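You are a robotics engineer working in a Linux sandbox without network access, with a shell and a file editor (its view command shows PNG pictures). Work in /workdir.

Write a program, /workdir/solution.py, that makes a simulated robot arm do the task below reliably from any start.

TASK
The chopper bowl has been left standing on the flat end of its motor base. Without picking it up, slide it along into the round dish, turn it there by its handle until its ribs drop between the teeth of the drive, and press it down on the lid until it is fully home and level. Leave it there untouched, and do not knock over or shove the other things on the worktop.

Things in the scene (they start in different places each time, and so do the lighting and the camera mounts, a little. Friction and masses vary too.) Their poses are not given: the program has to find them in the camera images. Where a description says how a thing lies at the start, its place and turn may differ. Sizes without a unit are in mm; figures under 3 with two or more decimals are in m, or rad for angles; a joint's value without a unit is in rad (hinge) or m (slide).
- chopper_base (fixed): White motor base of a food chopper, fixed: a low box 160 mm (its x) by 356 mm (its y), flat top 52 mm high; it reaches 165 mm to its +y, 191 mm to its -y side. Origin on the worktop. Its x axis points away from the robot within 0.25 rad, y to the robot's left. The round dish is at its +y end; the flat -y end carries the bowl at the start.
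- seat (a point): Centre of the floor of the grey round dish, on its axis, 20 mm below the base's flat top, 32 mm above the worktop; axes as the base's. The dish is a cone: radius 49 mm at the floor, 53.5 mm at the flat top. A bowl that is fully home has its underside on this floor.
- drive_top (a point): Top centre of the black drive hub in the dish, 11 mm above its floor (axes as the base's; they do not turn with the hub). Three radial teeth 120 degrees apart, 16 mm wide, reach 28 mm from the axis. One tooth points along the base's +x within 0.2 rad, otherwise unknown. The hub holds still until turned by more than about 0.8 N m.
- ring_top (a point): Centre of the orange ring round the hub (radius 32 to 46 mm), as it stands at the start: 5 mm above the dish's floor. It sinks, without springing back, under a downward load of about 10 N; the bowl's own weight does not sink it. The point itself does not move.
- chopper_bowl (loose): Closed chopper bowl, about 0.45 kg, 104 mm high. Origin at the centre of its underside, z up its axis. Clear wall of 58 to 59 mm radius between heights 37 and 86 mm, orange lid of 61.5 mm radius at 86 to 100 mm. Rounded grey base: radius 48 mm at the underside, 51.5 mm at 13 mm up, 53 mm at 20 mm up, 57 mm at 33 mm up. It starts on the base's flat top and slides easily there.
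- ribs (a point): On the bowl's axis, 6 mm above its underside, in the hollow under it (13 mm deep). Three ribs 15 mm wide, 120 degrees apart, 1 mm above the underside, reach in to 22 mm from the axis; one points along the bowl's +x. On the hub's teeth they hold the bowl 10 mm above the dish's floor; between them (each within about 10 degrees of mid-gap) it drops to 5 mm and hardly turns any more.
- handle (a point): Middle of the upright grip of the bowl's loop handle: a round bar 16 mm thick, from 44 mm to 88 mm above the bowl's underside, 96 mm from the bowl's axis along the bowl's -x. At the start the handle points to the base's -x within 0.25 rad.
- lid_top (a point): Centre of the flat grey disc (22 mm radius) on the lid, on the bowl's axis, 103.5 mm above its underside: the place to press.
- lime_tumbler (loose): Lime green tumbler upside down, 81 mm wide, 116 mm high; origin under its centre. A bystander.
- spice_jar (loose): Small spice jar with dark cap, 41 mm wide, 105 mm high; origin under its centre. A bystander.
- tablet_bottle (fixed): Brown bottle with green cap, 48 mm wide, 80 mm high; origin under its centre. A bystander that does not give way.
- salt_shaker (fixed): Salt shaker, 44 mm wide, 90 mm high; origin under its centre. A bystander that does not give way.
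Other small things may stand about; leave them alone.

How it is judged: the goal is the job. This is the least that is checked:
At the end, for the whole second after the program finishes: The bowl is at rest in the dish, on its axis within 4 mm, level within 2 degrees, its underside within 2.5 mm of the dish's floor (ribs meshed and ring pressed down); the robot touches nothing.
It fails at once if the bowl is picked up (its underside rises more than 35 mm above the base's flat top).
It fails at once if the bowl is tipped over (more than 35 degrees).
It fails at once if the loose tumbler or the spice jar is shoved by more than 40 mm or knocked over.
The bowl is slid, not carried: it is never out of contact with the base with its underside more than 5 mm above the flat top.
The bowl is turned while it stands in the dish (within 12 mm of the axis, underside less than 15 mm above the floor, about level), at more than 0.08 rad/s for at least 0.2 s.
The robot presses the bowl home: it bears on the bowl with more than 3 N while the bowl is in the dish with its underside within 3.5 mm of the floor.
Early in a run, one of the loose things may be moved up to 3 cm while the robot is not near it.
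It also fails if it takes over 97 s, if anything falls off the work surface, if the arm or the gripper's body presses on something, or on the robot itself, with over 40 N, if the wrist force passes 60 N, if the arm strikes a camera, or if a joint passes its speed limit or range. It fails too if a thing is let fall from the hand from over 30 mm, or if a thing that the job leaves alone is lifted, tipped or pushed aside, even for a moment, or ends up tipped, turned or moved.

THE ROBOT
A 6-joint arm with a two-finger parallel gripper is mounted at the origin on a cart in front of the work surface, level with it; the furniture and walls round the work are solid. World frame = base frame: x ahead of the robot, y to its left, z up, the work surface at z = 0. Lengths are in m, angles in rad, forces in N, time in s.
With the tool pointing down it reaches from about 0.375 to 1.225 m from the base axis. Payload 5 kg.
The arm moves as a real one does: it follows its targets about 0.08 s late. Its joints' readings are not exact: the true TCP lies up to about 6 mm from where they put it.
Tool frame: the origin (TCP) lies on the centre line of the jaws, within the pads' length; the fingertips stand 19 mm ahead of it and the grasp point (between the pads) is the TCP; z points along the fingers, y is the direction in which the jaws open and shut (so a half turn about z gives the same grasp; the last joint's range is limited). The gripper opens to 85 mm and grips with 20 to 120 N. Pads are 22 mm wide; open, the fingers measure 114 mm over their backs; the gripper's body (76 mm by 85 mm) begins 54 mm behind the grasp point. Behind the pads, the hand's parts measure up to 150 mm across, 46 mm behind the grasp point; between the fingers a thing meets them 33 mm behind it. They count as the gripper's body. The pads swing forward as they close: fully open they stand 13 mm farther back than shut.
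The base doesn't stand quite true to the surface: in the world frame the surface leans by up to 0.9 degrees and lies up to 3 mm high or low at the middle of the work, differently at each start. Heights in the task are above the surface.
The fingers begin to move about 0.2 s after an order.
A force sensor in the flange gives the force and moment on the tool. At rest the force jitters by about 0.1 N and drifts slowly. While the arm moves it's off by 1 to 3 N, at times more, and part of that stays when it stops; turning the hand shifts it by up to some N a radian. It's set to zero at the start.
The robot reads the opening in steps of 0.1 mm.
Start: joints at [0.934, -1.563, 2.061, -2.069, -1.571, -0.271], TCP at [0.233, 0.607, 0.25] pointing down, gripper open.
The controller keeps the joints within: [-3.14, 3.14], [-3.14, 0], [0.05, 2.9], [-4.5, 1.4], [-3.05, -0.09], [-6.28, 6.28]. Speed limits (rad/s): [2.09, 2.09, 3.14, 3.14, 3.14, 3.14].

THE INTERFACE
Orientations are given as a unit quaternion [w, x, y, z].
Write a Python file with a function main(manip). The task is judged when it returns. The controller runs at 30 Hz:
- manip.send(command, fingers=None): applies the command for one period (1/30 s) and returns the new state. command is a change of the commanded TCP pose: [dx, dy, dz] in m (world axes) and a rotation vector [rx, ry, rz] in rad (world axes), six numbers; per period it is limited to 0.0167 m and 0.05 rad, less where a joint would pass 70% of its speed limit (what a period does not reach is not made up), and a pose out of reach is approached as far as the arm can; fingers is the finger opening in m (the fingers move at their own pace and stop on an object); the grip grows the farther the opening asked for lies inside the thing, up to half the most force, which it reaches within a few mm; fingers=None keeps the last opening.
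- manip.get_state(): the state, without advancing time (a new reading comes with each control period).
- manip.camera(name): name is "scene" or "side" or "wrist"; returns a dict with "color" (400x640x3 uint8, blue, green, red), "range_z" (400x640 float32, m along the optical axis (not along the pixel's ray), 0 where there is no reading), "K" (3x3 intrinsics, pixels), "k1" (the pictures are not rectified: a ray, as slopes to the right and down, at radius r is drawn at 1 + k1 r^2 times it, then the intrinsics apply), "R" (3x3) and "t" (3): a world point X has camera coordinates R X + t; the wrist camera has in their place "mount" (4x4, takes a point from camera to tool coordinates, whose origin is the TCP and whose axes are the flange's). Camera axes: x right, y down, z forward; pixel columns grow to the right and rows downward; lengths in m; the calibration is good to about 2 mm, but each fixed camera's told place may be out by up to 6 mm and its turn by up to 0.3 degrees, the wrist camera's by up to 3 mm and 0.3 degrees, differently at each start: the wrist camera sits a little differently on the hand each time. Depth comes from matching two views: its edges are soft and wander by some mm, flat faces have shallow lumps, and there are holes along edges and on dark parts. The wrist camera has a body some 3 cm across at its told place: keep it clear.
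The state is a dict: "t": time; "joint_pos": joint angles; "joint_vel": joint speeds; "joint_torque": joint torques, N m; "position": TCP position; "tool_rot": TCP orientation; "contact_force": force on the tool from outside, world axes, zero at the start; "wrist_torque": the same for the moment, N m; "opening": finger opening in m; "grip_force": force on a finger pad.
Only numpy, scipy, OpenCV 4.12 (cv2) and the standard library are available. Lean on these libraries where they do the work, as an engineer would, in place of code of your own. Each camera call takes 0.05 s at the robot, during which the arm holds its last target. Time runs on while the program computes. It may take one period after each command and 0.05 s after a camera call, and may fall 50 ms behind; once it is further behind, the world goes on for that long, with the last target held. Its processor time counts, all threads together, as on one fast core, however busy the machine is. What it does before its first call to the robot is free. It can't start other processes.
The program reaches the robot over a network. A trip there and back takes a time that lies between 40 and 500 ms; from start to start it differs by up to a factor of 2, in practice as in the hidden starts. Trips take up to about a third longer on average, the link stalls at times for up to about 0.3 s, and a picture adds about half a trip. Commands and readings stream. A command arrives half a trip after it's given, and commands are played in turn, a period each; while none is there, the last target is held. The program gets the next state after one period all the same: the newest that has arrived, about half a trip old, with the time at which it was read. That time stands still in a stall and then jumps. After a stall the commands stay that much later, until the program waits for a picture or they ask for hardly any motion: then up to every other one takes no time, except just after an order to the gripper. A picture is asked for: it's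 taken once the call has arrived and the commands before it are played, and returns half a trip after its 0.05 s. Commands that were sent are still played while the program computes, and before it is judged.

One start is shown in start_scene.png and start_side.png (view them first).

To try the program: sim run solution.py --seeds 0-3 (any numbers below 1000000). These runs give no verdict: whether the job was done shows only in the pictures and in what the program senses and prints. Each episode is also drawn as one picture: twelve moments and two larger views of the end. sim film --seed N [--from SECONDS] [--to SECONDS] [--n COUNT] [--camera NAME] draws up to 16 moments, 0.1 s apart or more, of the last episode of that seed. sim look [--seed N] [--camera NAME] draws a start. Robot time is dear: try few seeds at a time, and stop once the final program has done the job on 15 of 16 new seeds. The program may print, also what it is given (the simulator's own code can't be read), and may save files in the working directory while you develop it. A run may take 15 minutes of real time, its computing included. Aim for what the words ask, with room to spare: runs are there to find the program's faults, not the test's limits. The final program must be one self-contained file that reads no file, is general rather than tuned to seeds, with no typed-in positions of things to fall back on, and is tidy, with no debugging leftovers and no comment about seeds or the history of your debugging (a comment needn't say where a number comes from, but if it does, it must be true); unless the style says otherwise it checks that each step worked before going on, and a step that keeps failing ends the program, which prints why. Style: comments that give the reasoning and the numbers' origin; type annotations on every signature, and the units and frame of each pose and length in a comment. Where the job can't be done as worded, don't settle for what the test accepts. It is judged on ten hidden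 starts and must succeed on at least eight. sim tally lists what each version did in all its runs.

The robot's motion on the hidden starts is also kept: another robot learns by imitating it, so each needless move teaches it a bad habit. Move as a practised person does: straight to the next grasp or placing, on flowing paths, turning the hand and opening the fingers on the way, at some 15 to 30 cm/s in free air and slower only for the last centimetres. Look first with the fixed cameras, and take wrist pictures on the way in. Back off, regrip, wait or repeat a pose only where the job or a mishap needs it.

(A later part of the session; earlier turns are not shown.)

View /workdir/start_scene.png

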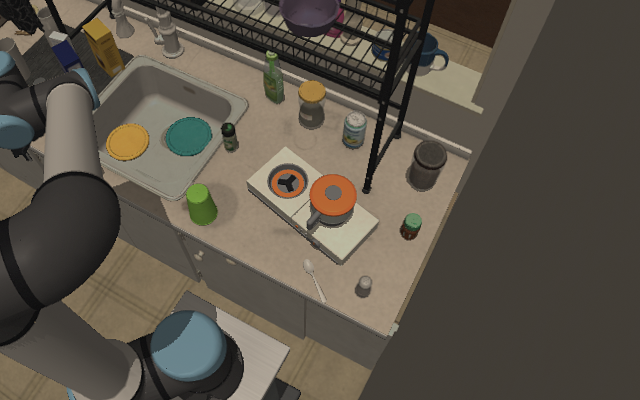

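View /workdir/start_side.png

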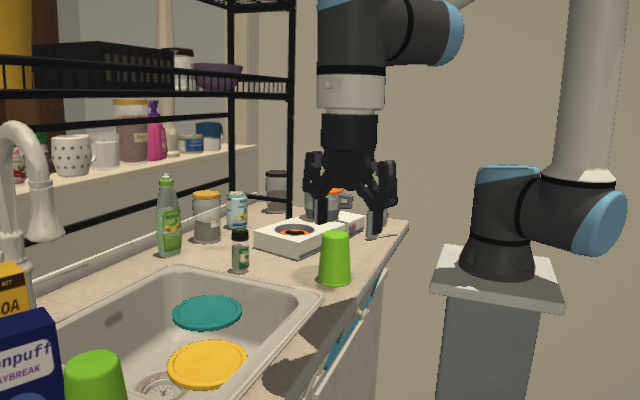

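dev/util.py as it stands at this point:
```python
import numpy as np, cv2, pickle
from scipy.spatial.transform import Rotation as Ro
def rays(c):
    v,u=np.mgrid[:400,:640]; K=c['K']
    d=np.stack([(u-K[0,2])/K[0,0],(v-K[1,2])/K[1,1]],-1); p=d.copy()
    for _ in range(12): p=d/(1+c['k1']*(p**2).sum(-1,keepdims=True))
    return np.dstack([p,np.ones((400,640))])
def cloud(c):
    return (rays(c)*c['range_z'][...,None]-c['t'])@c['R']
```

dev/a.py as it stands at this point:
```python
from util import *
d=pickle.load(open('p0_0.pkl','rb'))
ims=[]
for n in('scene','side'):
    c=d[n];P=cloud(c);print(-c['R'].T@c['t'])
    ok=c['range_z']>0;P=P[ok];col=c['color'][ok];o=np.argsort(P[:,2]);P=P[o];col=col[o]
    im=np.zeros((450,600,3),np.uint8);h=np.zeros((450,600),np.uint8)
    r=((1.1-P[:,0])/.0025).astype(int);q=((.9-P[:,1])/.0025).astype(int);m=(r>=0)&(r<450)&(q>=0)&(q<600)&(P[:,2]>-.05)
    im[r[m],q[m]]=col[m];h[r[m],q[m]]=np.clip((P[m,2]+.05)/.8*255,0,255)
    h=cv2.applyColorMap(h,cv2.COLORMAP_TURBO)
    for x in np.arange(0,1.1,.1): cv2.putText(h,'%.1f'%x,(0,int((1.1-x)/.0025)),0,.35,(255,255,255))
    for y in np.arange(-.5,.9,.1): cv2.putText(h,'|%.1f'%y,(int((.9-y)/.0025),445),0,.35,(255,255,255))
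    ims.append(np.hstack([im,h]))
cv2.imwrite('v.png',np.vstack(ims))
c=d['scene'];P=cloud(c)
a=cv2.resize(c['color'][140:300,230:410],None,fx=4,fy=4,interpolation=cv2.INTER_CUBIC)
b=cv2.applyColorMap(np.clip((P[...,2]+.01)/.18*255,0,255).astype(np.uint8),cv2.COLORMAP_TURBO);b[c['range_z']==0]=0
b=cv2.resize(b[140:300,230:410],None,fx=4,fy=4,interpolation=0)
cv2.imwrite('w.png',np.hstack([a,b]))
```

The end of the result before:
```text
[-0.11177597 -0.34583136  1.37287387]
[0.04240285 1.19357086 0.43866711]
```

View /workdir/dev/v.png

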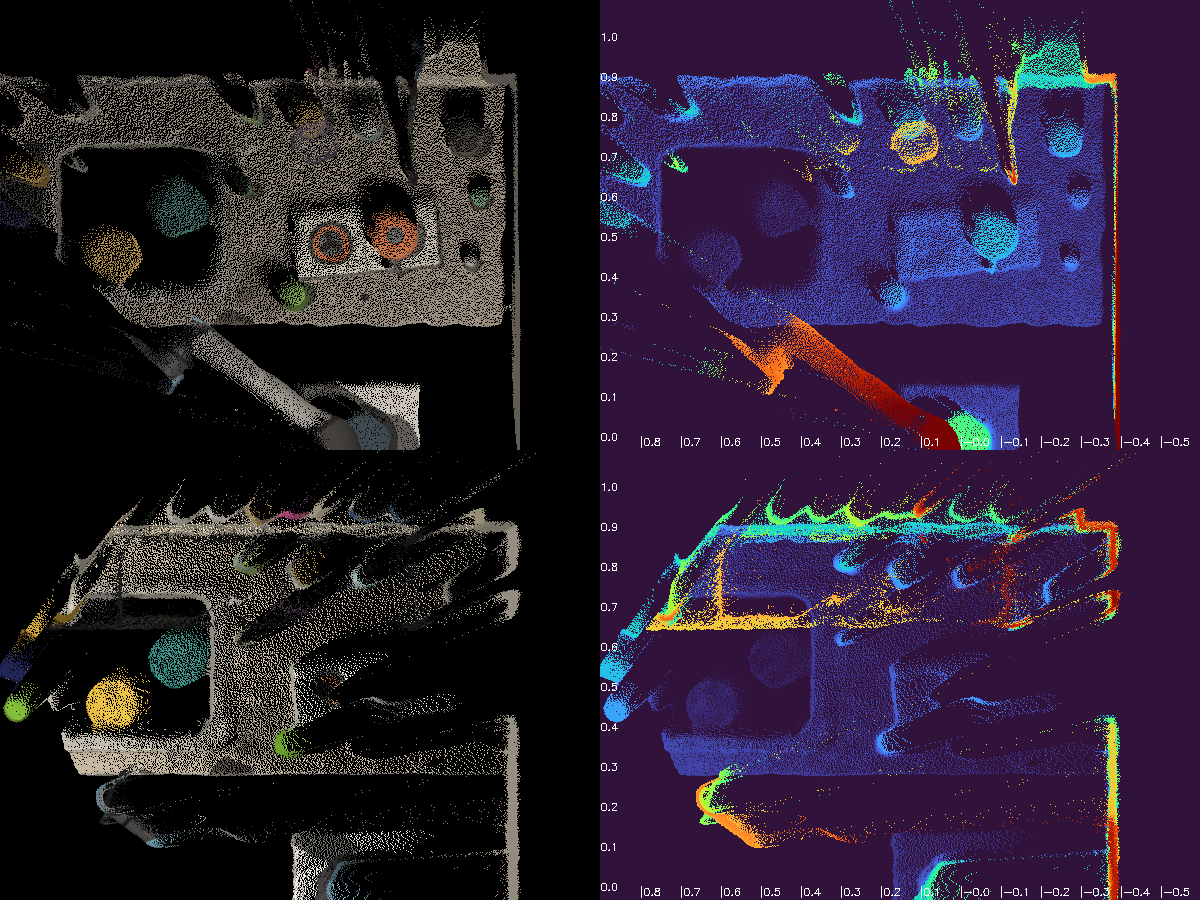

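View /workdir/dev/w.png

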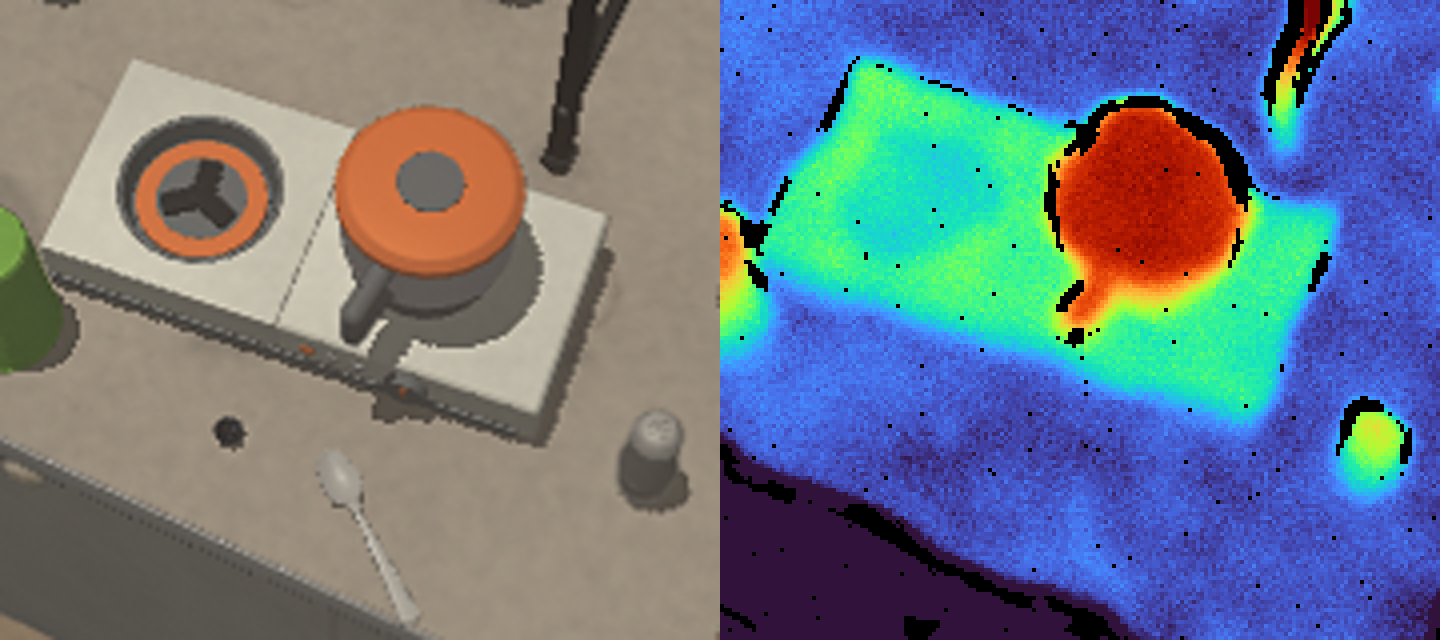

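```bash
cd /workdir/dev; cat > b.py <<'E'
from util import *
d=pickle.load(open('p0_0.pkl','rb'))
c=d['scene'];P=cloud(c)
hsv=cv2.cvtColor(c['color'],cv2.COLOR_BGR2HSV)
m=cv2.inRange(hsv,(3,120,60),(25,255,255))
n,l,st,ce=cv2.connectedComponentsWithStats(m)
for i in range(1,n):
    if st[i,4]>80:
        k=(l==i)&(c['range_z']>0); print(st[i],np.median(hsv[l==i],0),np.median(P[k],0).round(3))
for f in ('../start_scene.png','../pics/look_1.png','../pics/look_2.png'):
    hsv=cv2.cvtColor(cv2.imread(f),cv2.COLOR_BGR2HSV);m=cv2.inRange(hsv,(3,120,60),(25,255,255))
    n,l,st,ce=cv2.connectedComponentsWithStats(m)
    print(f,[(st[i,4],np.median(hsv[l==i],0)) for i in range(1,n) if st[i,4]>200])
def fk(q):
    D=[.1807,0,0,.17415,.11985,.11655];A=[0,-.6127,-.57155,0,0,0];al=[np.pi/2,0,0,np.pi/2,-np.pi/2,0]
    T=np.diag([-1.,-1,1,1]);o=[]
    for i in range(6):
        c,s=np.cos(q[i]),np.sin(q[i]);ca,sa=np.cos(al[i]),np.sin(al[i])
        T=T@np.array([[c,-s*ca,s*sa,A[i]*c],[s,c*ca,-c*sa,A[i]*s],[0,sa,ca,D[i]],[0,0,0,1]]);o.append(T[:3,3])
    return np.array(o)
print(fk(d['s']['joint_pos']).round(3))
from scipy.optimize import fsolve
L=fk(d['s']['joint_pos'])[-1,2]-.25
for p in([.4,-.08,.125],[.36,.0,.125],[.33,0,.125],[.32,.25,.25],[.5,.08,.16]):
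    f=lambda x:fk([x[0],x[1],x[2],-np.pi/2-x[1]-x[2],-np.pi/2,0])[-1]-[0,0,L]-p
    print(p,fsolve(f,[0,-1.8,2.4]))
E
python3 b.py
```

```text
[  74   19   45   58 1188] [ 20. 143.  93.] [0.657 0.798 0.143]
[296  71  28  23 492] [ 20. 142. 163.] [0.792 0.123 0.148]
[ 104  124   44   37 1257] [ 20. 155. 182.] [ 0.459  0.608 -0.012]
[ 314  167   47   43 1404] [ 10. 172. 203.] [ 0.498 -0.089  0.155]
[264 175  33  29 400] [ 10. 171. 208.] [0.487 0.075 0.048]
../start_scene.png [(np.int32(1194), array([ 20., 168.,  89.])), (np.int32(490), array([ 19., 153., 163.])), (np.int32(1235), array([ 19., 166., 183.])), (np.int32(379), array([ 11., 186., 183.])), (np.int32(1373), array([ 11., 185., 182.]))]
../pics/look_1.png [(np.int32(1229), array([ 19., 169., 104.])), (np.int32(512), array([ 19., 154., 176.])), (np.int32(1299), array([ 19., 167., 198.])), (np.int32(1389), array([ 10., 186., 206.])), (np.int32(406), array([ 10., 187., 208.]))]
../pics/look_2.png [(np.int32(1188), array([ 20., 166.,  79.])), (np.int32(494), array([ 19. , 150. , 168.5])), (np.int32(1241), array([ 20., 164., 195.])), (np.int32(392), array([ 11., 184., 199.])), (np.int32(1390), array([ 11., 184., 197.]))]
[[0.    0.    0.181]
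 [0.003 0.004 0.793]
 [0.301 0.407 0.52 ]
 [0.161 0.511 0.52 ]
 [0.233 0.607 0.52 ]
 [0.233 0.607 0.404]]
[0.4, -0.08, 0.125] [-0.63847994 -1.88252418  2.58306482]
[0.36, 0.0, 0.125] [-0.50493437 -2.02057486  2.65123589]
[0.33, 0, 0.125] [-0.55592269 -2.12396117  2.69015621]
[0.32, 0.25, 0.25] [ 0.21997515 -2.06020759  2.41964798]
[0.5, 0.08, 0.16] [-0.19243905 -1.72058666  2.39322927]
```

```bash
cd /workdir/dev; cat > probe1.py <<'E'
import numpy as np, pickle, os, cv2, sys
sys.path.insert(0,'/workdir/dev')
from util import *
def main(manip):
    s=manip.get_state(); d={'s0':s}
    c=d['scene']=manip.camera('scene')
    P=cloud(c);hsv=cv2.cvtColor(c['color'],cv2.COLOR_BGR2HSV)
    n,l,st,ce=cv2.connectedComponentsWithStats(cv2.inRange(hsv,(4,130,60),(15,255,255)))
    o=np.argsort(-st[1:,4])[:2]+1
    lid,ring=[np.median(P[(l==i)&(c['range_z']>0)],0) for i in o]
    print(lid,ring)
    y=(ring-lid)[:2];y/=np.linalg.norm(y);x=np.array([y[1],-y[0]]);yaw=np.arctan2(x[1],x[0])
    goal=np.r_[lid[:2]-.09*x+.04*y,.255]
    p0=s['position'];R=Ro.from_quat(np.roll(s['tool_rot'],-1)).as_matrix();y0=np.arctan2(R[1,0],R[0,0])
    N=85;t=np.linspace(0,1,N+1);u=10*t**3-15*t**4+6*t**5;log=[]
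    for du in np.diff(u): log.append(manip.send(np.r_[(goal-p0)*du,0,0,(yaw-y0)*du],.045))
    for i in range(3): log.append(manip.send([0]*6))
    d['wrist']=manip.camera('wrist');d['s']=manip.get_state()
    for i in range(10): log.append(manip.send([0]*6))
    print(goal,d['s']['position'],log[-1]['position'],log[-1]['contact_force'],log[-1]['t'])
    d['log']=log
    k=len([f for f in os.listdir('/workdir/dev') if f.startswith('p1_')])
    pickle.dump(d,open(f'/workdir/dev/p1_{k}.pkl','wb'))
E
cd ..; for s in 1 2 3; do sim run dev/probe1.py --seeds $s; done; cd dev; cat > c.py <<'E'
from util import *
rows=[]
for k in range(3):
    d=pickle.load(open(f'p1_{k}.pkl','rb'));c=d['wrist'];s=d['s']
    T=np.eye(4);T[:3,:3]=Ro.from_quat(np.roll(s['tool_rot'],-1)).as_matrix();T[:3,3]=s['position'];T=np.linalg.inv(T@c['mount'])
    c['R']=T[:3,:3];c['t']=T[:3,3];P=cloud(c)
    b=cv2.applyColorMap(np.clip((P[...,2]+.01)/.18*255,0,255).astype(np.uint8),cv2.COLORMAP_TURBO);b[c['range_z']==0]=0
    rows.append(np.hstack([c['color'],b]))
cv2.imwrite('v.png',np.vstack(rows))
E
python3 c.py
```

View /workdir/dev/v.png

```text
seed 1: ran (5.52 s, 0.09 s of it while the program computed)
  peaks (forces smoothed over 0.04 s; joint_speed as a share of its limit): {'wrist_N': 1.67, 'joint_speed': 0.53}
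  printed:
    [ 0.53577031 -0.05331939  0.14099718] [0.51037491 0.12883675 0.02937506]
    [ 0.44110921 -0.02612975  0.255     ] [ 0.4411112  -0.02613885  0.25499893] [ 0.4411092  -0.0261311   0.25499804] [-4.88537498  0.24744303  0.0878635 ] 4.0
seed 1 drawn, picture: /workdir/pics/film_2_1.png
1 run
seed 2: ran (5.53 s)
  peaks (forces smoothed over 0.04 s; joint_speed as a share of its limit): {'wrist_N': 0.77, 'joint_speed': 0.55}
  printed:
    [ 0.51011857 -0.10616281  0.15312519] [0.54972429 0.05825375 0.04061602]
    [ 0.43198885 -0.04619825  0.255     ] [ 0.43198977 -0.04620171  0.2549989 ] [ 0.43199249 -0.04619975  0.25500178] [-1.94580743 -1.16112592  0.2379333 ] 3.9667
seed 2 drawn, picture: /workdir/pics/film_3_2.png
1 run
seed 3: ran (5.77 s)
  peaks (forces smoothed over 0.04 s; joint_speed as a share of its limit): {'wrist_N': 2.69, 'joint_speed': 0.55}
  printed:
    [ 0.50437363 -0.10425149  0.14276404] [0.55386518 0.06655309 0.02870075]
    [ 0.42906166 -0.04078412  0.255     ] [ 0.42906373 -0.04079011  0.25499969] [ 0.42906366 -0.04078631  0.25499836] [-0.04334528 -1.94222265 -0.44927171] 4.1083
seed 3 drawn, picture: /workdir/pics/film_4_3.png
1 run
```

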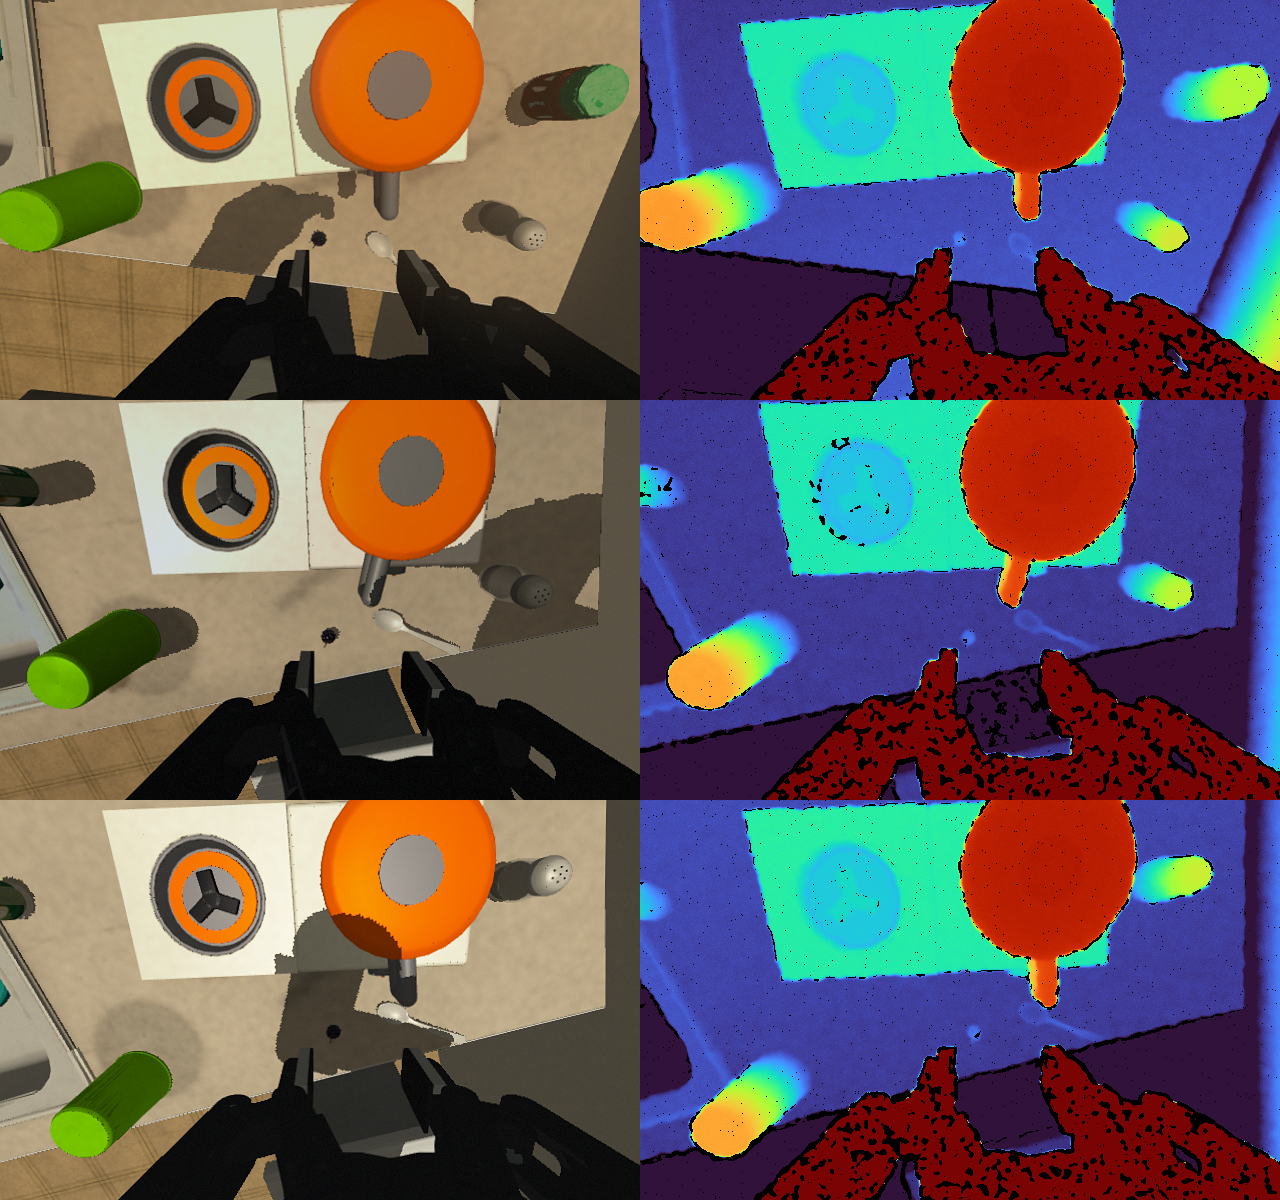

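```bash
cd /workdir/dev; cat > d.py <<'E'
from util import *
from scipy.optimize import least_squares
ims=[]
for k in range(3):
    d=pickle.load(open(f'p1_{k}.pkl','rb'));c=d['wrist'];s=d['s']
    T=np.eye(4);T[:3,:3]=Ro.from_quat(np.roll(s['tool_rot'],-1)).as_matrix();T[:3,3]=s['position'];T=T@c['mount'];eye=T[:3,3]
    D=rays(c)@T[:3,:3].T;P=eye+D*c['range_z'][...,None];ok=c['range_z']>0
    hsv=cv2.cvtColor(c['color'],cv2.COLOR_BGR2HSV);m=cv2.inRange(hsv,(4,150,50),(22,255,255))
    n,l,st,ce=cv2.connectedComponentsWithStats(m);o=np.argsort(-st[1:,4])[:2]+1
    print('K',c['K'][0,0],c['k1'],c['mount'][:3,3],st[1:,4][st[1:,4]>50])
    for i in o: print(np.percentile(hsv[l==i],[1,50,99],axis=0).tolist())
    lid,ring=[np.median(P[(l==i)&ok],0) for i in o]
    r=np.linalg.norm(P[...,:2]-ring[:2],axis=-1)
    sel=ok&(r>.06)&(r<.25)&(abs(P[...,2]-ring[2]-.015)<.005)
    for name,sel in(('top',sel),('table',ok&(r<.3)&(abs(P[...,2]-ring[2]+.037)<.008))):
        Q=P[sel]
        for it in range(4):
            A=np.c_[Q[:,:2]-ring[:2],np.ones(len(Q))];w=np.linalg.lstsq(A,Q[:,2],rcond=None)[0];e=Q[:,2]-A@w;Q=Q[abs(e)<2.5*e.std()]
        print(name,w.round(4),e.std(),len(Q))
        if name=='top':W=w
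    nrm=np.r_[-W[:2],1];org=np.r_[ring[:2],W[2]];H=(P-org)@nrm
    def hit(dd,h): return eye+dd*((h-(eye-org)@nrm)/(dd@nrm))[...,None]
    for i,h,nm in((o[0],.102,'lid'),(o[1],-.015,'ring')):
        cs,hi=cv2.findContours((l==i).astype(np.uint8),cv2.RETR_CCOMP,cv2.CHAIN_APPROX_NONE)
        for cc in cs:
            if len(cc)<50: continue
            cc=cc[:,0];cc=cc[cc[:,1]>0];X=hit(D[cc[:,1],cc[:,0]],h)
            f=least_squares(lambda p:np.linalg.norm(X[:,:2]-p[:2],axis=1)-p[2],np.r_[X[:,:2].mean(0),.03],loss='soft_l1',f_scale=.0005)
            print(nm,(f.x*1e3).round(1),(f.fun.std()*1e3).round(2))
        if nm=='lid': L=f.x[:2]
    rl=np.linalg.norm(P[...,:2]-L,axis=-1)
    print('prof',[round(1e3*np.median(H[ok&(H>.06)&(H<.12)&(abs(rl-a)<.002)]),1) for a in np.arange(.005,.105,.005)],'ring',np.median(H[(l==o[1])&ok]))
    ims.append(np.hstack([cv2.resize(c['color'][30:170,140:280],None,fx=3,fy=3,interpolation=0),cv2.resize(c['color'][110:250,320:460],None,fx=3,fy=3,interpolation=0),
      cv2.resize(cv2.applyColorMap(np.clip((H+.025)/.03*255,0,255).astype(np.uint8),cv2.COLORMAP_TURBO)[30:170,140:280],None,fx=3,fy=3,interpolation=0)]))
cv2.imwrite('v.png',np.vstack(ims))
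E
python3 d.py
```

View /workdir/dev/v.png

```text
K 301.66685895317596 0.015458518646939723 [ 0.07378609 -0.01956874 -0.12330651] [21020  3217   904]
[[11.0, 186.0, 153.0], [13.0, 255.0, 225.0], [14.0, 255.0, 227.0]]
[[10.0, 166.0, 145.16], [13.0, 255.0, 225.0], [14.0, 255.0, 232.0]]
top [-0.0159 -0.0077  0.0537] 0.0007957538724283914 20814
table [-0.0149 -0.0054  0.0022] 0.001265023719446638 42346
lid [536.2 -45.4  58.5] 0.25
lid [537.4 -47.4  22. ] 0.25
ring [502.5 121.4  45.4] 0.31
ring [502.5 122.1  32.2] 0.3
prof [np.float64(103.3), np.float64(103.4), np.float64(103.5), np.float64(103.2), np.float64(101.9), np.float64(102.0), np.float64(101.9), np.float64(101.5), np.float64(100.9), np.float64(100.4), np.float64(98.8), np.float64(94.0), np.float64(83.8), np.float64(84.5), np.float64(85.5), np.float64(86.9), np.float64(86.8), np.float64(86.6), np.float64(86.6), np.float64(83.8)] ring -0.015121935259903494
K 301.66685895317596 0.015458518646939723 [ 0.07378273 -0.01957148 -0.12330887] [19858  3351]
[[10.0, 212.57, 148.0], [13.0, 255.0, 217.0], [16.0, 255.0, 220.0]]
[[10.0, 156.5, 87.5], [15.0, 255.0, 217.0], [18.0, 255.0, 226.0]]
top [-0.0005  0.0011  0.0521] 0.0008087827604900262 20490
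table [0.0002 0.0008 0.0001] 0.000814752746647049 52999
lid [ 520.2 -108.3   58.8] 0.26
lid [ 520.8 -111.    22.1] 0.26
ring [550.9  47.8  45.7] 0.4
ring [550.9  48.2  32.4] 0.3
prof [np.float64(103.9), np.float64(103.9), np.float64(103.8), np.float64(103.6), np.float64(102.4), np.float64(102.4), np.float64(102.3), np.float64(101.9), np.float64(101.3), np.float64(100.8), np.float64(99.3), np.float64(94.6), np.float64(83.6), np.float64(86.5), np.float64(85.8), np.float64(86.6), np.float64(86.2), np.float64(85.7), np.float64(85.3), np.float64(84.6)] ring -0.0151625126192442
K 301.66685895317596 0.015458518646939723 [ 0.073785   -0.01956906 -0.12330563] [19753  3251]
[[10.0, 215.0, 97.0], [14.0, 255.0, 246.0], [18.0, 255.0, 251.0]]
[[9.0, 165.0, 161.5], [14.0, 255.0, 249.0], [17.0, 255.0, 255.0]]
top [0.0115 0.0002 0.0548] 0.0007884899414821382 22398
table [ 0.012  -0.0001  0.0031] 0.0008355092787701448 52727
lid [ 514.9 -106.5   58.2] 0.26
lid [ 515.1 -109.2   22. ] 0.22
ring [551.2  61.6  45.2] 0.33
ring [551.3  62.1  32.3] 0.33
prof [np.float64(103.0), np.float64(103.1), np.float64(103.3), np.float64(102.9), np.float64(101.7), np.float64(101.6), np.float64(101.7), np.float64(101.2), np.float64(100.6), np.float64(100.1), np.float64(98.6), np.float64(92.9), np.float64(84.7), np.float64(84.7), np.float64(84.8), np.float64(85.9), np.float64(86.5), np.float64(85.0), np.float64(85.8), np.float64(84.0)] ring -0.014964805953365214
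```

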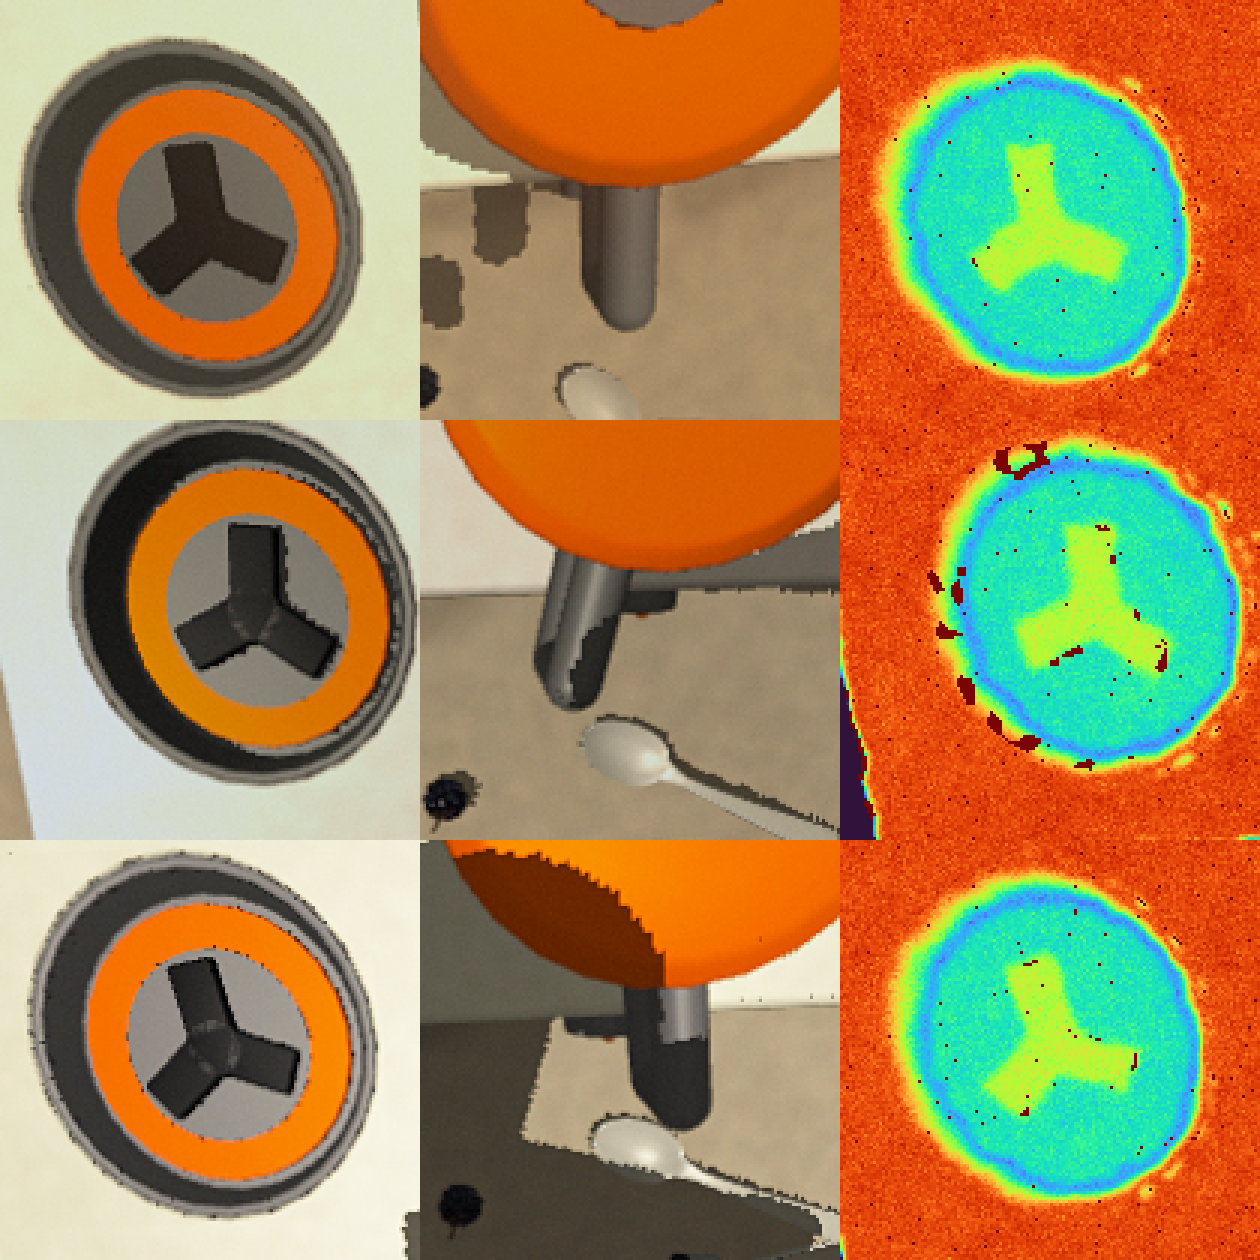

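```bash
cd /workdir; cat > solution.py <<'E'
"""Seat the chopper bowl on its motor base: slide, turn, press.

Plan
  1. The scene camera finds the orange lid and the orange ring roughly.
  2. A wrist picture on the way in gives the base's top, the dish, the teeth and the handle.
  3. The hand takes the handle from above and slides the bowl over the dish and down into it.
  4. With slack jaws it leads the handle round, so the bowl's own weight drops it into mesh.
  5. The shut fingertips press the lid until the force shows that the bowl is on the floor.

Units are m, rad, N and s throughout. Two frames are used:
  world  the robot's base frame;
  deck   origin on the dish's axis in the base's flat top, z normal to that top (which leans
         a little in the world), x as near to the world's x as that allows.
A yaw is a turn about the frame's z, counted from its x. The hand's yaw is that of the tool's
x, the side that carries the camera; it equals the bowl's yaw while the handle is held.
"""
from dataclasses import dataclass
from functools import lru_cache
from typing import Any, Callable, Optional, Sequence

import cv2
import numpy as np
from scipy.interpolate import BPoly
from scipy.optimize import least_squares
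from scipy.spatial.transform import Rotation

State = dict[str, Any]

PERIOD = 1 / 30  # s, the controller's
UP = np.array([0.0, 0.0, 1.0])

# From the task's description. Heights in m above the base's flat top (deck z).
DECK_ABOVE_WORKTOP = 0.052
FLOOR_Z = -0.020                 # the dish's floor: the bowl's underside when home
RING_Z = FLOOR_Z + 0.005         # the ring's top: the underside when meshed
ON_TEETH_Z = FLOOR_Z + 0.010     # the underside while the ribs stand on the teeth
TEETH_Z = FLOOR_Z + 0.011        # the teeth's top
RING_TRAVEL = RING_Z - FLOOR_Z
# Likewise: radii in m, heights in m above the bowl's underside.
RING_INNER, RING_OUTER = 0.032, 0.046
LID_RADIUS, DISC_RADIUS, DISC_HEIGHT = 0.0615, 0.022, 0.1035
HANDLE_REACH, HANDLE_TOP, HANDLE_THICKNESS = 0.096, 0.088, 0.016
TOOTH_PITCH = 2 * np.pi / 3      # rad
FINGERTIP = 0.019                # m ahead of the TCP, fingers shut

# TCP 20 mm under the handle's top: the pads cover the upright grip, and the palm, 33 mm
# behind the TCP, stays 13 mm clear of it.
GRASP_HEIGHT = HANDLE_TOP - 0.020
# Finger openings, m.
OPEN = HANDLE_THICKNESS + 0.028  # 14 mm to spare on each side
GRIP = HANDLE_THICKNESS - 0.003  # firm enough to keep the bowl level over the dish
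SLACK = HANDLE_THICKNESS + 0.006  # leads the handle but leaves the bowl free to settle
# Speeds, m/s.
FREE_SPEED, NEAR_SPEED, SLIDE_SPEED = 0.30, 0.18, 0.12
TURN_RATE = 0.9                  # rad/s
BUMP_FORCE = 30.0                # N, half the wrist's limit, far above the sensor's drift
PRESS_FORCE = 20.0               # N, twice the load that sinks the ring
ATTEMPTS = 3


class StepFailed(Exception):
    """A step did not work; the message says why."""


def wrap(angle: float, period: float = 2 * np.pi) -> float:
    """The equivalent angle (rad) within half a period of zero."""
    return (angle + period / 2) % period - period / 2


def heading(yaw: float) -> np.ndarray:
    """The level unit vector at a yaw (rad)."""
    return np.array([np.cos(yaw), np.sin(yaw), 0.0])


def tool_rotation(state: State) -> Rotation:
    """The measured turn from tool to world axes."""
    return Rotation.from_quat(np.roll(state["tool_rot"], -1))


@dataclass(frozen=True)
class Frame:
    """A frame's origin (m, world) and the turn from its axes to the world's."""
    origin: np.ndarray
    turn: Rotation

    def to_world(self, points: np.ndarray) -> np.ndarray:
        return points @ self.turn.as_matrix().T + self.origin

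    def from_world(self, points: np.ndarray) -> np.ndarray:
        return (points - self.origin) @ self.turn.as_matrix()

    def hand(self, yaw: float) -> Rotation:
        """Tool-to-world turn of a hand that points down this frame's z at a yaw (rad)."""
        return self.turn * Rotation.from_euler("xz", [np.pi, yaw])


WORLD = Frame(np.zeros(3), Rotation.identity())


# ---------------------------------------------------------------------------- seeing

@lru_cache(maxsize=None)
def pixel_rays(fx: float, fy: float, cx: float, cy: float, k1: float) -> np.ndarray:
    """Each pixel's undistorted ray in camera axes, scaled to z = 1."""
    v, u = np.mgrid[:400, :640].astype(np.float32)
    drawn = np.dstack([(u - cx) / fx, (v - cy) / fy])
    drawn_r2 = (drawn ** 2).sum(axis=2)
    stretch = np.ones_like(drawn_r2)
    for _ in range(8):
        stretch = 1 + k1 * drawn_r2 / stretch ** 2
    return np.dstack([drawn / stretch[..., None], np.ones_like(u)])


class View:
    """One picture with its geometry: `eye`, `rays` and `points` are in m, in the world."""

    def __init__(self, shot: dict[str, Any], state: State) -> None:
        if "mount" in shot:
            tool = tool_rotation(state).as_matrix()
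            axes = tool @ shot["mount"][:3, :3]
            self.eye = state["position"] + tool @ shot["mount"][:3, 3]
        else:
            axes = shot["R"].T
            self.eye = -axes @ shot["t"]
        k = shot["K"]
        rays = pixel_rays(*map(float, (k[0, 0], k[1, 1], k[0, 2], k[1, 2], shot["k1"])))
        self.rays = cv2.transform(rays, axes)
        self.valid = shot["range_z"] > 0
        self.points = self.rays * shot["range_z"][..., None] + self.eye.astype(np.float32)
        # Lid and ring show hues of 9 to 18 (of 180) in the pictures, the more the brighter
        # the light; the beige worktop has such a hue too, but far less saturation.
        hsv = cv2.cvtColor(shot["color"], cv2.COLOR_BGR2HSV)
        self.orange = cv2.inRange(hsv, (4, 135, 40), (24, 255, 255))

    def cloud(self, frame: Frame) -> np.ndarray:
        """All depth readings as points (m) in a frame."""
        return frame.from_world(self.points[self.valid])

    def orange_edges(self, deck: Frame, height: float) -> np.ndarray:
        """Where the rays through the orange parts' outlines meet a deck height: x, y in m.

        Colour edges are sharp to a pixel, whereas depth edges wander by some mm.
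        """
        edge = cv2.morphologyEx(self.orange, cv2.MORPH_GRADIENT,
                                cv2.getStructuringElement(cv2.MORPH_CROSS, (3, 3))) > 0
        eye, rays = deck.from_world(self.eye), self.rays[edge] @ deck.turn.as_matrix()
        return eye[:2] + rays[:, :2] * ((height - eye[2]) / rays[:, 2:])


def find_lid_and_ring(view: View) -> tuple[np.ndarray, np.ndarray]:
    """Rough centres (m, world) of the lid and the ring.

    Of all orange patches they are the pair whose heights, sizes and spacing fit best; that
    tells them from the yellow crockery and jar lids.
    """
    count, labels, stats, _ = cv2.connectedComponentsWithStats(view.orange)
    patches = []  # (centre, radius)
    for label in range(1, count):
        if stats[label, cv2.CC_STAT_AREA] < 120:
            continue
        x, y, w, h = stats[label, :4]
        box = np.s_[y:y + h, x:x + w]
        mask = labels[box] == label
        if (mask & view.valid[box]).sum() < 60:
            continue
        height = float(np.median(view.points[box][mask & view.valid[box]][:, 2]))
        rays = view.rays[box][mask]
        flat = view.eye[:2] + rays[:, :2] * ((height - view.eye[2]) / rays[:, 2:])
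        centre, radius = cv2.minEnclosingCircle(flat.astype(np.float32))
        patches.append((np.array([*centre, height]), radius))

    def misfit(patch: tuple[np.ndarray, float], height: float, radius: float) -> float:
        # The scene camera's heights are good to some 15 mm, its sizes to a few.
        return max(abs(patch[0][2] - DECK_ABOVE_WORKTOP - height) / 0.035,
                   abs(patch[1] - radius) / 0.015)

    # Bowl and dish are both on the 356 mm long base and do not overlap.
    pairs = [(max(misfit(lid, DISC_HEIGHT, LID_RADIUS), misfit(ring, RING_Z, RING_OUTER)),
              lid[0], ring[0]) for lid in patches for ring in patches
             if 0.09 < np.linalg.norm((lid[0] - ring[0])[:2]) < 0.28]
    best = min(pairs, key=lambda pair: pair[0], default=None)
    if best is None or best[0] > 1:
        raise StepFailed("the bowl's lid and the dish's ring are not both in the picture")
    return best[1], best[2]


def fit_circle(edges: np.ndarray, guess: np.ndarray, radius: float,
               band: float) -> Optional[np.ndarray]:
    """Centre (m) of a circle of known radius among edge points, within `band` of a guess.

    None if less than a third of the circle is there.
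    """
    centre = np.asarray(guess[:2], float)
    for width in (band, 0.003, 0.0015):
        near = edges[np.abs(np.linalg.norm(edges - centre, axis=1) - radius) < width]
        if len(near) < 40:
            return None
        centre = least_squares(lambda c: np.linalg.norm(near - c, axis=1) - radius, centre,
                               loss="cauchy", f_scale=width / 3, x_scale=0.001).x
    sectors = np.floor(np.arctan2(*(near - centre).T) / np.radians(10))
    return centre if len(np.unique(sectors)) >= 12 else None


def find_deck(view: View, ring: np.ndarray) -> Frame:
    """The deck frame, from a wrist view and the ring's rough centre (m, world)."""
    points = view.cloud(WORLD)[::3] - (ring - RING_Z * UP)
    distance = np.linalg.norm(points[:, :2], axis=1)
    points = points[(distance > 0.06) & (distance < 0.28)]
    terms = np.c_[points[:, :2], np.ones(len(points))]
    plane = np.zeros(3)
    for band in (0.008, 0.003, 0.002):  # the last is 2.5 times the depth's measured scatter
        on_top = np.abs(points[:, 2] - terms @ plane) < band
        if on_top.sum() < 1000:
            raise StepFailed("the base's flat top is not in the wrist picture")
        plane = np.linalg.lstsq(terms[on_top], points[on_top, 2], rcond=None)[0]
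    lean = Rotation.from_rotvec([plane[1], -plane[0], 0.0])
    rough = Frame(ring + (plane[2] - RING_Z) * UP, lean)
    centre = fit_circle(view.orange_edges(rough, RING_Z), np.zeros(2), RING_INNER, 0.007)
    if centre is None:
        raise StepFailed("the ring's inner edge is not in the wrist picture")
    return Frame(rough.to_world(np.array([*centre, 0.0])), lean)


def find_tooth_yaw(cloud: np.ndarray) -> float:
    """Yaw (rad, deck) of one of the three teeth, from a cloud (m, deck)."""
    distance = np.linalg.norm(cloud[:, :2], axis=1)
    # The teeth stand 6 mm above their surroundings; they are distinct from 14 mm out.
    teeth = cloud[(distance > 0.014) & (distance < 0.027) & (np.abs(cloud[:, 2] - TEETH_Z) < 0.003)]
    phase = np.exp(3j * np.arctan2(teeth[:, 1], teeth[:, 0])).sum()
    if len(teeth) < 60 or abs(phase) < 0.4 * len(teeth):
        raise StepFailed("the drive's teeth cannot be made out")
    return float(np.angle(phase) / 3)


def find_bowl(view: View, deck: Frame, guess: np.ndarray) -> np.ndarray:
    """Centre of the bowl's underside (m, deck), from the lid's disc and a guess of it."""
    cloud = view.cloud(deck)
    cloud = cloud[np.abs(cloud[:, 2] - DISC_HEIGHT - guess[2]) < 0.025]
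    centre = guess[:2]
    for _ in range(2):
        disc = cloud[np.linalg.norm(cloud[:, :2] - centre, axis=1) < 0.8 * DISC_RADIUS]
        if len(disc) < 100:
            raise StepFailed("the lid is not where it should be")
        top = float(np.median(disc[:, 2]))
        centre = fit_circle(view.orange_edges(deck, top), centre, DISC_RADIUS, 0.014)
        if centre is None:
            raise StepFailed("the lid's grey disc is not in the wrist picture")
    return np.array([*centre, top - DISC_HEIGHT])


def find_bowl_yaw(cloud: np.ndarray, bowl: np.ndarray) -> float:
    """Yaw (rad, deck) of the bowl, from the top of its handle in a cloud (m, deck)."""
    points = cloud - bowl
    distance = np.linalg.norm(points[:, :2], axis=1)
    # Only the upper half of the top bar: the lower parts are seen from one side alone.
    bar = points[(distance > LID_RADIUS + 0.010) & (distance < HANDLE_REACH + 0.004)
                 & (np.abs(points[:, 2] - HANDLE_TOP) < 0.005)]
    if len(bar) < 60:
        raise StepFailed("the bowl's handle is not in the wrist picture")
    return float(np.median(np.arctan2(-bar[:, 1], -bar[:, 0])))


def deck_offset(view: View, deck: Frame) -> float:
    """Height (m, deck) at which a view shows the flat top round the dish.

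    The arm's readings err differently from pose to pose; this takes that out of heights.
    """
    cloud = view.cloud(deck)
    top = cloud[(np.linalg.norm(cloud[:, :2], axis=1) < 0.16) & (np.abs(cloud[:, 2]) < 0.005)]
    return float(np.median(top[:, 2])) if len(top) > 300 else 0.0


# ---------------------------------------------------------------------------- moving

def progress(length: float, speed: float, ramp: float) -> np.ndarray:
    """Share of a way done after each period: cruise at `speed`, with soft ramps of `ramp` s."""
    duration = max(length / speed + ramp, 2 * ramp)
    count = int(np.ceil(duration / PERIOD))
    times = (np.arange(count) + 0.5) * duration / count
    pace = np.sin(np.pi / 2 * np.minimum(np.minimum(times, duration - times) / ramp, 1)) ** 2
    return np.cumsum(pace) / pace.sum()


class Arm:
    """Streams poses to the robot. `position` (m) and `rotation` are the last sent, in the world.

    Readings come a round trip late, so paths run on the commanded pose alone.
    """

    def __init__(self, manip: Any) -> None:
        self.manip = manip
        self.state: State = manip.get_state()
        self.position = np.array(self.state["position"], float)
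        self.rotation = tool_rotation(self.state)

    def send(self, position: np.ndarray, rotation: Rotation,
             fingers: Optional[float] = None) -> None:
        """One period towards a TCP pose (m, world)."""
        turn = (rotation * self.rotation.inv()).as_rotvec()
        self.state = self.manip.send(np.r_[position - self.position, turn], fingers)
        self.position, self.rotation = position, rotation

    def hold(self, seconds: float, fingers: Optional[float] = None) -> None:
        for _ in range(round(seconds / PERIOD)):
            self.send(self.position, self.rotation, fingers)

    def follow(self, pose_at: Callable[[float], tuple[np.ndarray, Rotation]], shares: np.ndarray,
               fingers: Optional[float] = None, fingers_from: float = 0.0,
               guarded: bool = True) -> None:
        """Run through the poses (m, world) at these shares of a path; stop on a bump.

        The fingers get their order once the share `fingers_from` is done.
        """
        for share in shares:
            self.send(*pose_at(share), fingers if share >= fingers_from else None)
            force = np.linalg.norm(self.state["contact_force"])
            if guarded and force > BUMP_FORCE:
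                raise StepFailed(f"the hand met an unexpected {force:.0f} N")

    def move(self, frame: Frame, controls: Sequence[np.ndarray], yaw: float, speed: float,
             ramp: float = 0.4, **options: Any) -> None:
        """Move along the Bezier curve from here by `controls` (m, frame) to the last of them.

        The hand turns to `yaw` (rad, frame) on the way. `options` are those of `follow`.
        """
        points = np.vstack([self.position, frame.to_world(np.array(controls))])
        curve = BPoly(points[:, None, :], [0, 1])
        knots = np.linspace(0, 1, 100)
        along = np.r_[0, np.cumsum(np.linalg.norm(np.diff(curve(knots), axis=0), axis=1))]
        start = self.rotation
        turn = (frame.hand(yaw) * start.inv()).as_rotvec()

        def pose_at(share: float) -> tuple[np.ndarray, Rotation]:
            return (curve(np.interp(share * along[-1], along, knots)),
                    Rotation.from_rotvec(share * turn) * start)

        length = max(along[-1], np.linalg.norm(turn) * speed / TURN_RATE)
        self.follow(pose_at, progress(length, speed, ramp), **options)

    def look(self, camera: str = "wrist") -> View:
        """Take a picture at rest, so that the state read after it is the pose it was taken in."""
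        if camera == "wrist":
            self.hold(2 * PERIOD)  # with the call's 0.05 s, this covers the arm's 0.08 s lag
        shot = self.manip.camera(camera)
        self.state = self.manip.get_state()
        return View(shot, {"position": self.position,
                           "tool_rot": np.roll(self.rotation.as_quat(), 1)})

    def place(self, frame: Frame) -> np.ndarray:
        """The commanded TCP position (m) in a frame."""
        return frame.from_world(self.position)


# ---------------------------------------------------------------------------- the job

def main(manip: Any) -> None:
    arm = Arm(manip)
    lid, ring = find_lid_and_ring(arm.look("scene"))
    across = (ring - lid)[:2]
    yaw = float(np.arctan2(-across[0], across[1]))
    arm.move(WORLD, [lid - 0.085 * heading(yaw) + 0.03 * heading(yaw + np.pi / 2) + 0.10 * UP],
             yaw, FREE_SPEED, 0.5, fingers=OPEN, fingers_from=0.5)
    view = arm.look()
    lid, ring = find_lid_and_ring(view)
    deck = find_deck(view, ring)
    cloud = view.cloud(deck)
    bowl = find_bowl(view, deck, deck.from_world(lid) * [1, 1, 0])
    yaw = find_bowl_yaw(cloud, bowl)
    tooth = yaw + wrap(find_tooth_yaw(cloud) - yaw, TOOTH_PITCH)
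    print('deck', deck.origin, deck.turn.as_rotvec(), 'bowl', bowl, np.degrees([yaw, tooth]))
    grasp = bowl * [1, 1, 0] - HANDLE_REACH * heading(yaw) + GRASP_HEIGHT * UP
    arm.move(deck, [grasp + 0.09 * UP, grasp + 0.06 * UP, grasp], yaw, NEAR_SPEED)
    arm.hold(0.6, GRIP)
    view = arm.look()
    bowl = find_bowl(view, deck, bowl)
    dish = fit_circle(view.orange_edges(deck, RING_Z + deck_offset(view, deck)), np.zeros(2), RING_INNER, 0.007)
    print('held', bowl, dish, deck_offset(view, deck), arm.state['opening'], arm.state['grip_force'])
    dish = np.r_[np.zeros(2) if dish is None else dish, 0]
    arrive = max(yaw, tooth + np.radians(10))
    lever = Rotation.from_euler('z', arrive - yaw).apply(grasp - bowl * [1, 1, 0])
    arm.move(deck, [dish + lever], arrive, SLIDE_SPEED)
    arm.move(deck, [dish + lever + (ON_TEETH_Z + 0.001) * UP], arrive, 0.04, 0.2)
    arm.hold(0.3, SLACK)
    lever = arm.place(deck) - dish
    sweep = tooth + TOOTH_PITCH / 2 + np.radians(2) - arrive
    arm.follow(lambda s: (deck.to_world(dish + Rotation.from_euler('z', s * sweep).apply(lever)), deck.hand(arrive + s * sweep)),
               progress(sweep, 0.7, 0.3))
    yaw = arrive + sweep
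    view = arm.look()
    bowl = find_bowl(view, deck, dish + RING_Z * UP)
    print('turned', bowl, deck_offset(view, deck))
    here = arm.place(deck)
    top = bowl + (DISC_HEIGHT + FINGERTIP) * UP
    arm.move(deck, [here + 0.07 * UP, here + 0.11 * UP, top + 0.05 * UP, top + 0.006 * UP], yaw, NEAR_SPEED, fingers=0.0, fingers_from=0.3)
    arm.hold(0.6)
    zero = arm.state['contact_force'][2]
    for i in range(200):
        arm.send(arm.position - 0.0001 * UP, arm.rotation)
        if arm.state['contact_force'][2] - zero > 20: break
    arm.hold(0.6)
    arm.move(deck, [top + 0.03 * UP, top + 0.06 * UP - 0.03 * heading(yaw)], yaw, NEAR_SPEED, guarded=False)
    view = arm.look()
    print('end', find_bowl(view, deck, dish + FLOOR_Z * UP), deck_offset(view, deck))
E
cat > dev/rec.py <<'E'
import sys, os, pickle, numpy as np
sys.path.insert(0,'/workdir')
import solution
class Rec:
    def __init__(s,m): s.m=m;s.log=[];s.pics=[]
    def get_state(s): return s.m.get_state()
    def send(s,c,fingers=None):
        st=s.m.send(c,fingers);s.log.append((np.array(c),fingers,st));return st
    def camera(s,n):
        c=s.m.camera(n);s.pics.append((n,c,s.m.get_state(),len(s.log)));return c
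def main(manip):
    r=Rec(manip)
    try: solution.main(r)
    finally:
        for i in range(1000):
            try: f=open(f'/workdir/dev/r_{i}.pkl','xb');break
            except FileExistsError: pass
        pickle.dump((r.log,r.pics),f);f.close();print('log',i)
E
cat > dev/e.py <<'E'
import sys,time;sys.path.insert(0,'..')
from solution import *
import pickle
for k in range(3):
    d=pickle.load(open(f'p1_{k}.pkl','rb'));t=time.process_time()
    print(find_lid_and_ring(View(d['scene'],d['s'])),time.process_time()-t);t=time.process_time()
    view=View(d['wrist'],d['s']);lid,ring=find_lid_and_ring(view);deck=find_deck(view,ring);cloud=view.cloud(deck)
    bowl=find_bowl(view,deck,deck.from_world(lid)*[1,1,0])
    print(lid,ring,deck.origin,deck.turn.as_rotvec(),bowl,np.degrees([find_bowl_yaw(cloud,bowl),find_tooth_yaw(cloud)]),time.process_time()-t)
    g=cloud[(abs(cloud[:,2]-.064)<.003)&(cloud[:,1]>0)&(cloud[:,0]<0)&(np.linalg.norm(cloud,axis=1)<.3)];print('tumbler',np.median(g,0))
E
cd dev; python3 e.py
```

```text
(array([ 0.54303855, -0.04452978,  0.14100146]), array([0.51105219, 0.12814505, 0.02938801])) 0.050035315000000136
[ 0.53614336 -0.04586799  0.15548849] [0.5024386  0.12159655 0.03860359] [0.502812   0.12217428 0.05377643] [-0.00781871  0.01559681  0.        ] [ 3.27805063e-02 -1.70075057e-01 -1.55971907e-04] [ 9.67313293 13.3010739 ] 0.6693950610000001
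tumbler [-0.1199367   0.12806791  0.06379279]
(array([ 0.51539797, -0.10137866,  0.15313292]), array([0.55027765, 0.05933319, 0.04061604])) 0.04556084599999988
[ 0.52005762 -0.10848602  0.15347318] [0.55108249 0.04783826 0.03694165] [0.55102819 0.04819885 0.05210185] [0.00096126 0.00034063 0.        ] [-0.03043395 -0.15856251  0.00037626] [-25.43170889 -17.99920812] 0.5415726629999997
tumbler [-0.13513556  0.18783405  0.06399647]
(array([ 0.51660866, -0.1077803 ,  0.14276397]), array([0.55684549, 0.06731872, 0.02869427])) 0.046539655000000124
[ 0.51479518 -0.10671887  0.15515155] [0.55106533 0.06148814 0.03979781] [0.55118329 0.06210092 0.05477273] [ 0.00027503 -0.0114581   0.        ] [-0.03492863 -0.17091123 -0.00032829] [-9.61765054 -4.64462436] 0.5320682359999998
tumbler [-0.18365702  0.1901254   0.06313169]
```

```bash
cd /workdir/dev; OPENBLAS_NUM_THREADS=1 python3 -m cProfile -s tottime e.py | grep -v import | head -32
```

```text
(array([ 0.54303855, -0.04452978,  0.14100146]), array([0.51105219, 0.12814505, 0.02938801])) 0.03652263500000008
[ 0.53614336 -0.04586799  0.15548849] [0.5024386  0.12159655 0.03860359] [0.502812   0.12217428 0.05377643] [-0.00781871  0.01559681  0.        ] [ 3.27805063e-02 -1.70075057e-01 -1.55971907e-04] [ 9.67313293 13.3010739 ] 0.2944252060000001
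tumbler [-0.1199367   0.12806791  0.06379279]
(array([ 0.51539797, -0.10137866,  0.15313292]), array([0.55027765, 0.05933319, 0.04061604])) 0.008600972999999845
[ 0.52005762 -0.10848602  0.15347318] [0.55108249 0.04783826 0.03694165] [0.55102819 0.04819885 0.05210185] [0.00096126 0.00034063 0.        ] [-0.03043395 -0.15856251  0.00037626] [-25.43170889 -17.99920812] 0.115498294
tumbler [-0.13513556  0.18783405  0.06399647]
(array([ 0.51660866, -0.1077803 ,  0.14276397]), array([0.55684549, 0.06731872, 0.02869427])) 0.008645763999999945
[ 0.51479518 -0.10671887  0.15515155] [0.55106533 0.06148814 0.03979781] [0.55118329 0.06210092 0.05477273] [ 0.00027503 -0.0114581   0.        ] [-0.03492863 -0.17091123 -0.00032829] [-9.61765054 -4.64462436] 0.11915109200000007
tumbler [-0.18365702  0.1901254   0.06313169]
         638376 function calls (621165 primitive calls) in 1.545 seconds

   Ordered by: internal time

   ncalls  tottime  percall  cumtime  percall filename:lineno(function)
       24    0.147    0.006    0.147    0.006 {minEnclosingCircle}
      511    0.087    0.000    0.087    0.000 {built-in method marshal.loads}
    95/92    0.081    0.001    0.088    0.001 {built-in method _imp.create_dynamic}
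     1746    0.067    0.000    0.067    0.000 {method 'reduce' of 'numpy.ufunc' objects}
       21    0.056    0.003    0.056    0.003 solution.py:89(from_world)
        9    0.054    0.006    0.109    0.012 solution.py:135(cloud)
     1072    0.036    0.000    0.091    0.000 _linalg.py:2623(norm)
    95/75    0.031    0.000    0.103    0.001 {built-in method _imp.exec_dynamic}
        1    0.022    0.022    1.546    1.546 e.py:1(<module>)
        6    0.020    0.003    0.073    0.012 solution.py:117(__init__)
     1013    0.017    0.000    0.017    0.000 {method 'read' of '_io.BufferedReader' objects}
     2681    0.017    0.000    0.017    0.000 {built-in method posix.stat}
  748/710    0.016    0.000    0.052    0.000 {built-in method builtins.__build_class__}
        3    0.016    0.005    0.107    0.036 solution.py:204(find_deck)
     1014    0.015    0.000    0.015    0.000 {built-in method _io.open_code}
       40    0.015    0.000    0.015    0.000 {built-in method builtins.compile}
      241    0.014    0.000    0.015    0.000 {built-in method builtins.eval}
        1    0.014    0.014    0.015    0.015 argparse.py:1(<module>)
```

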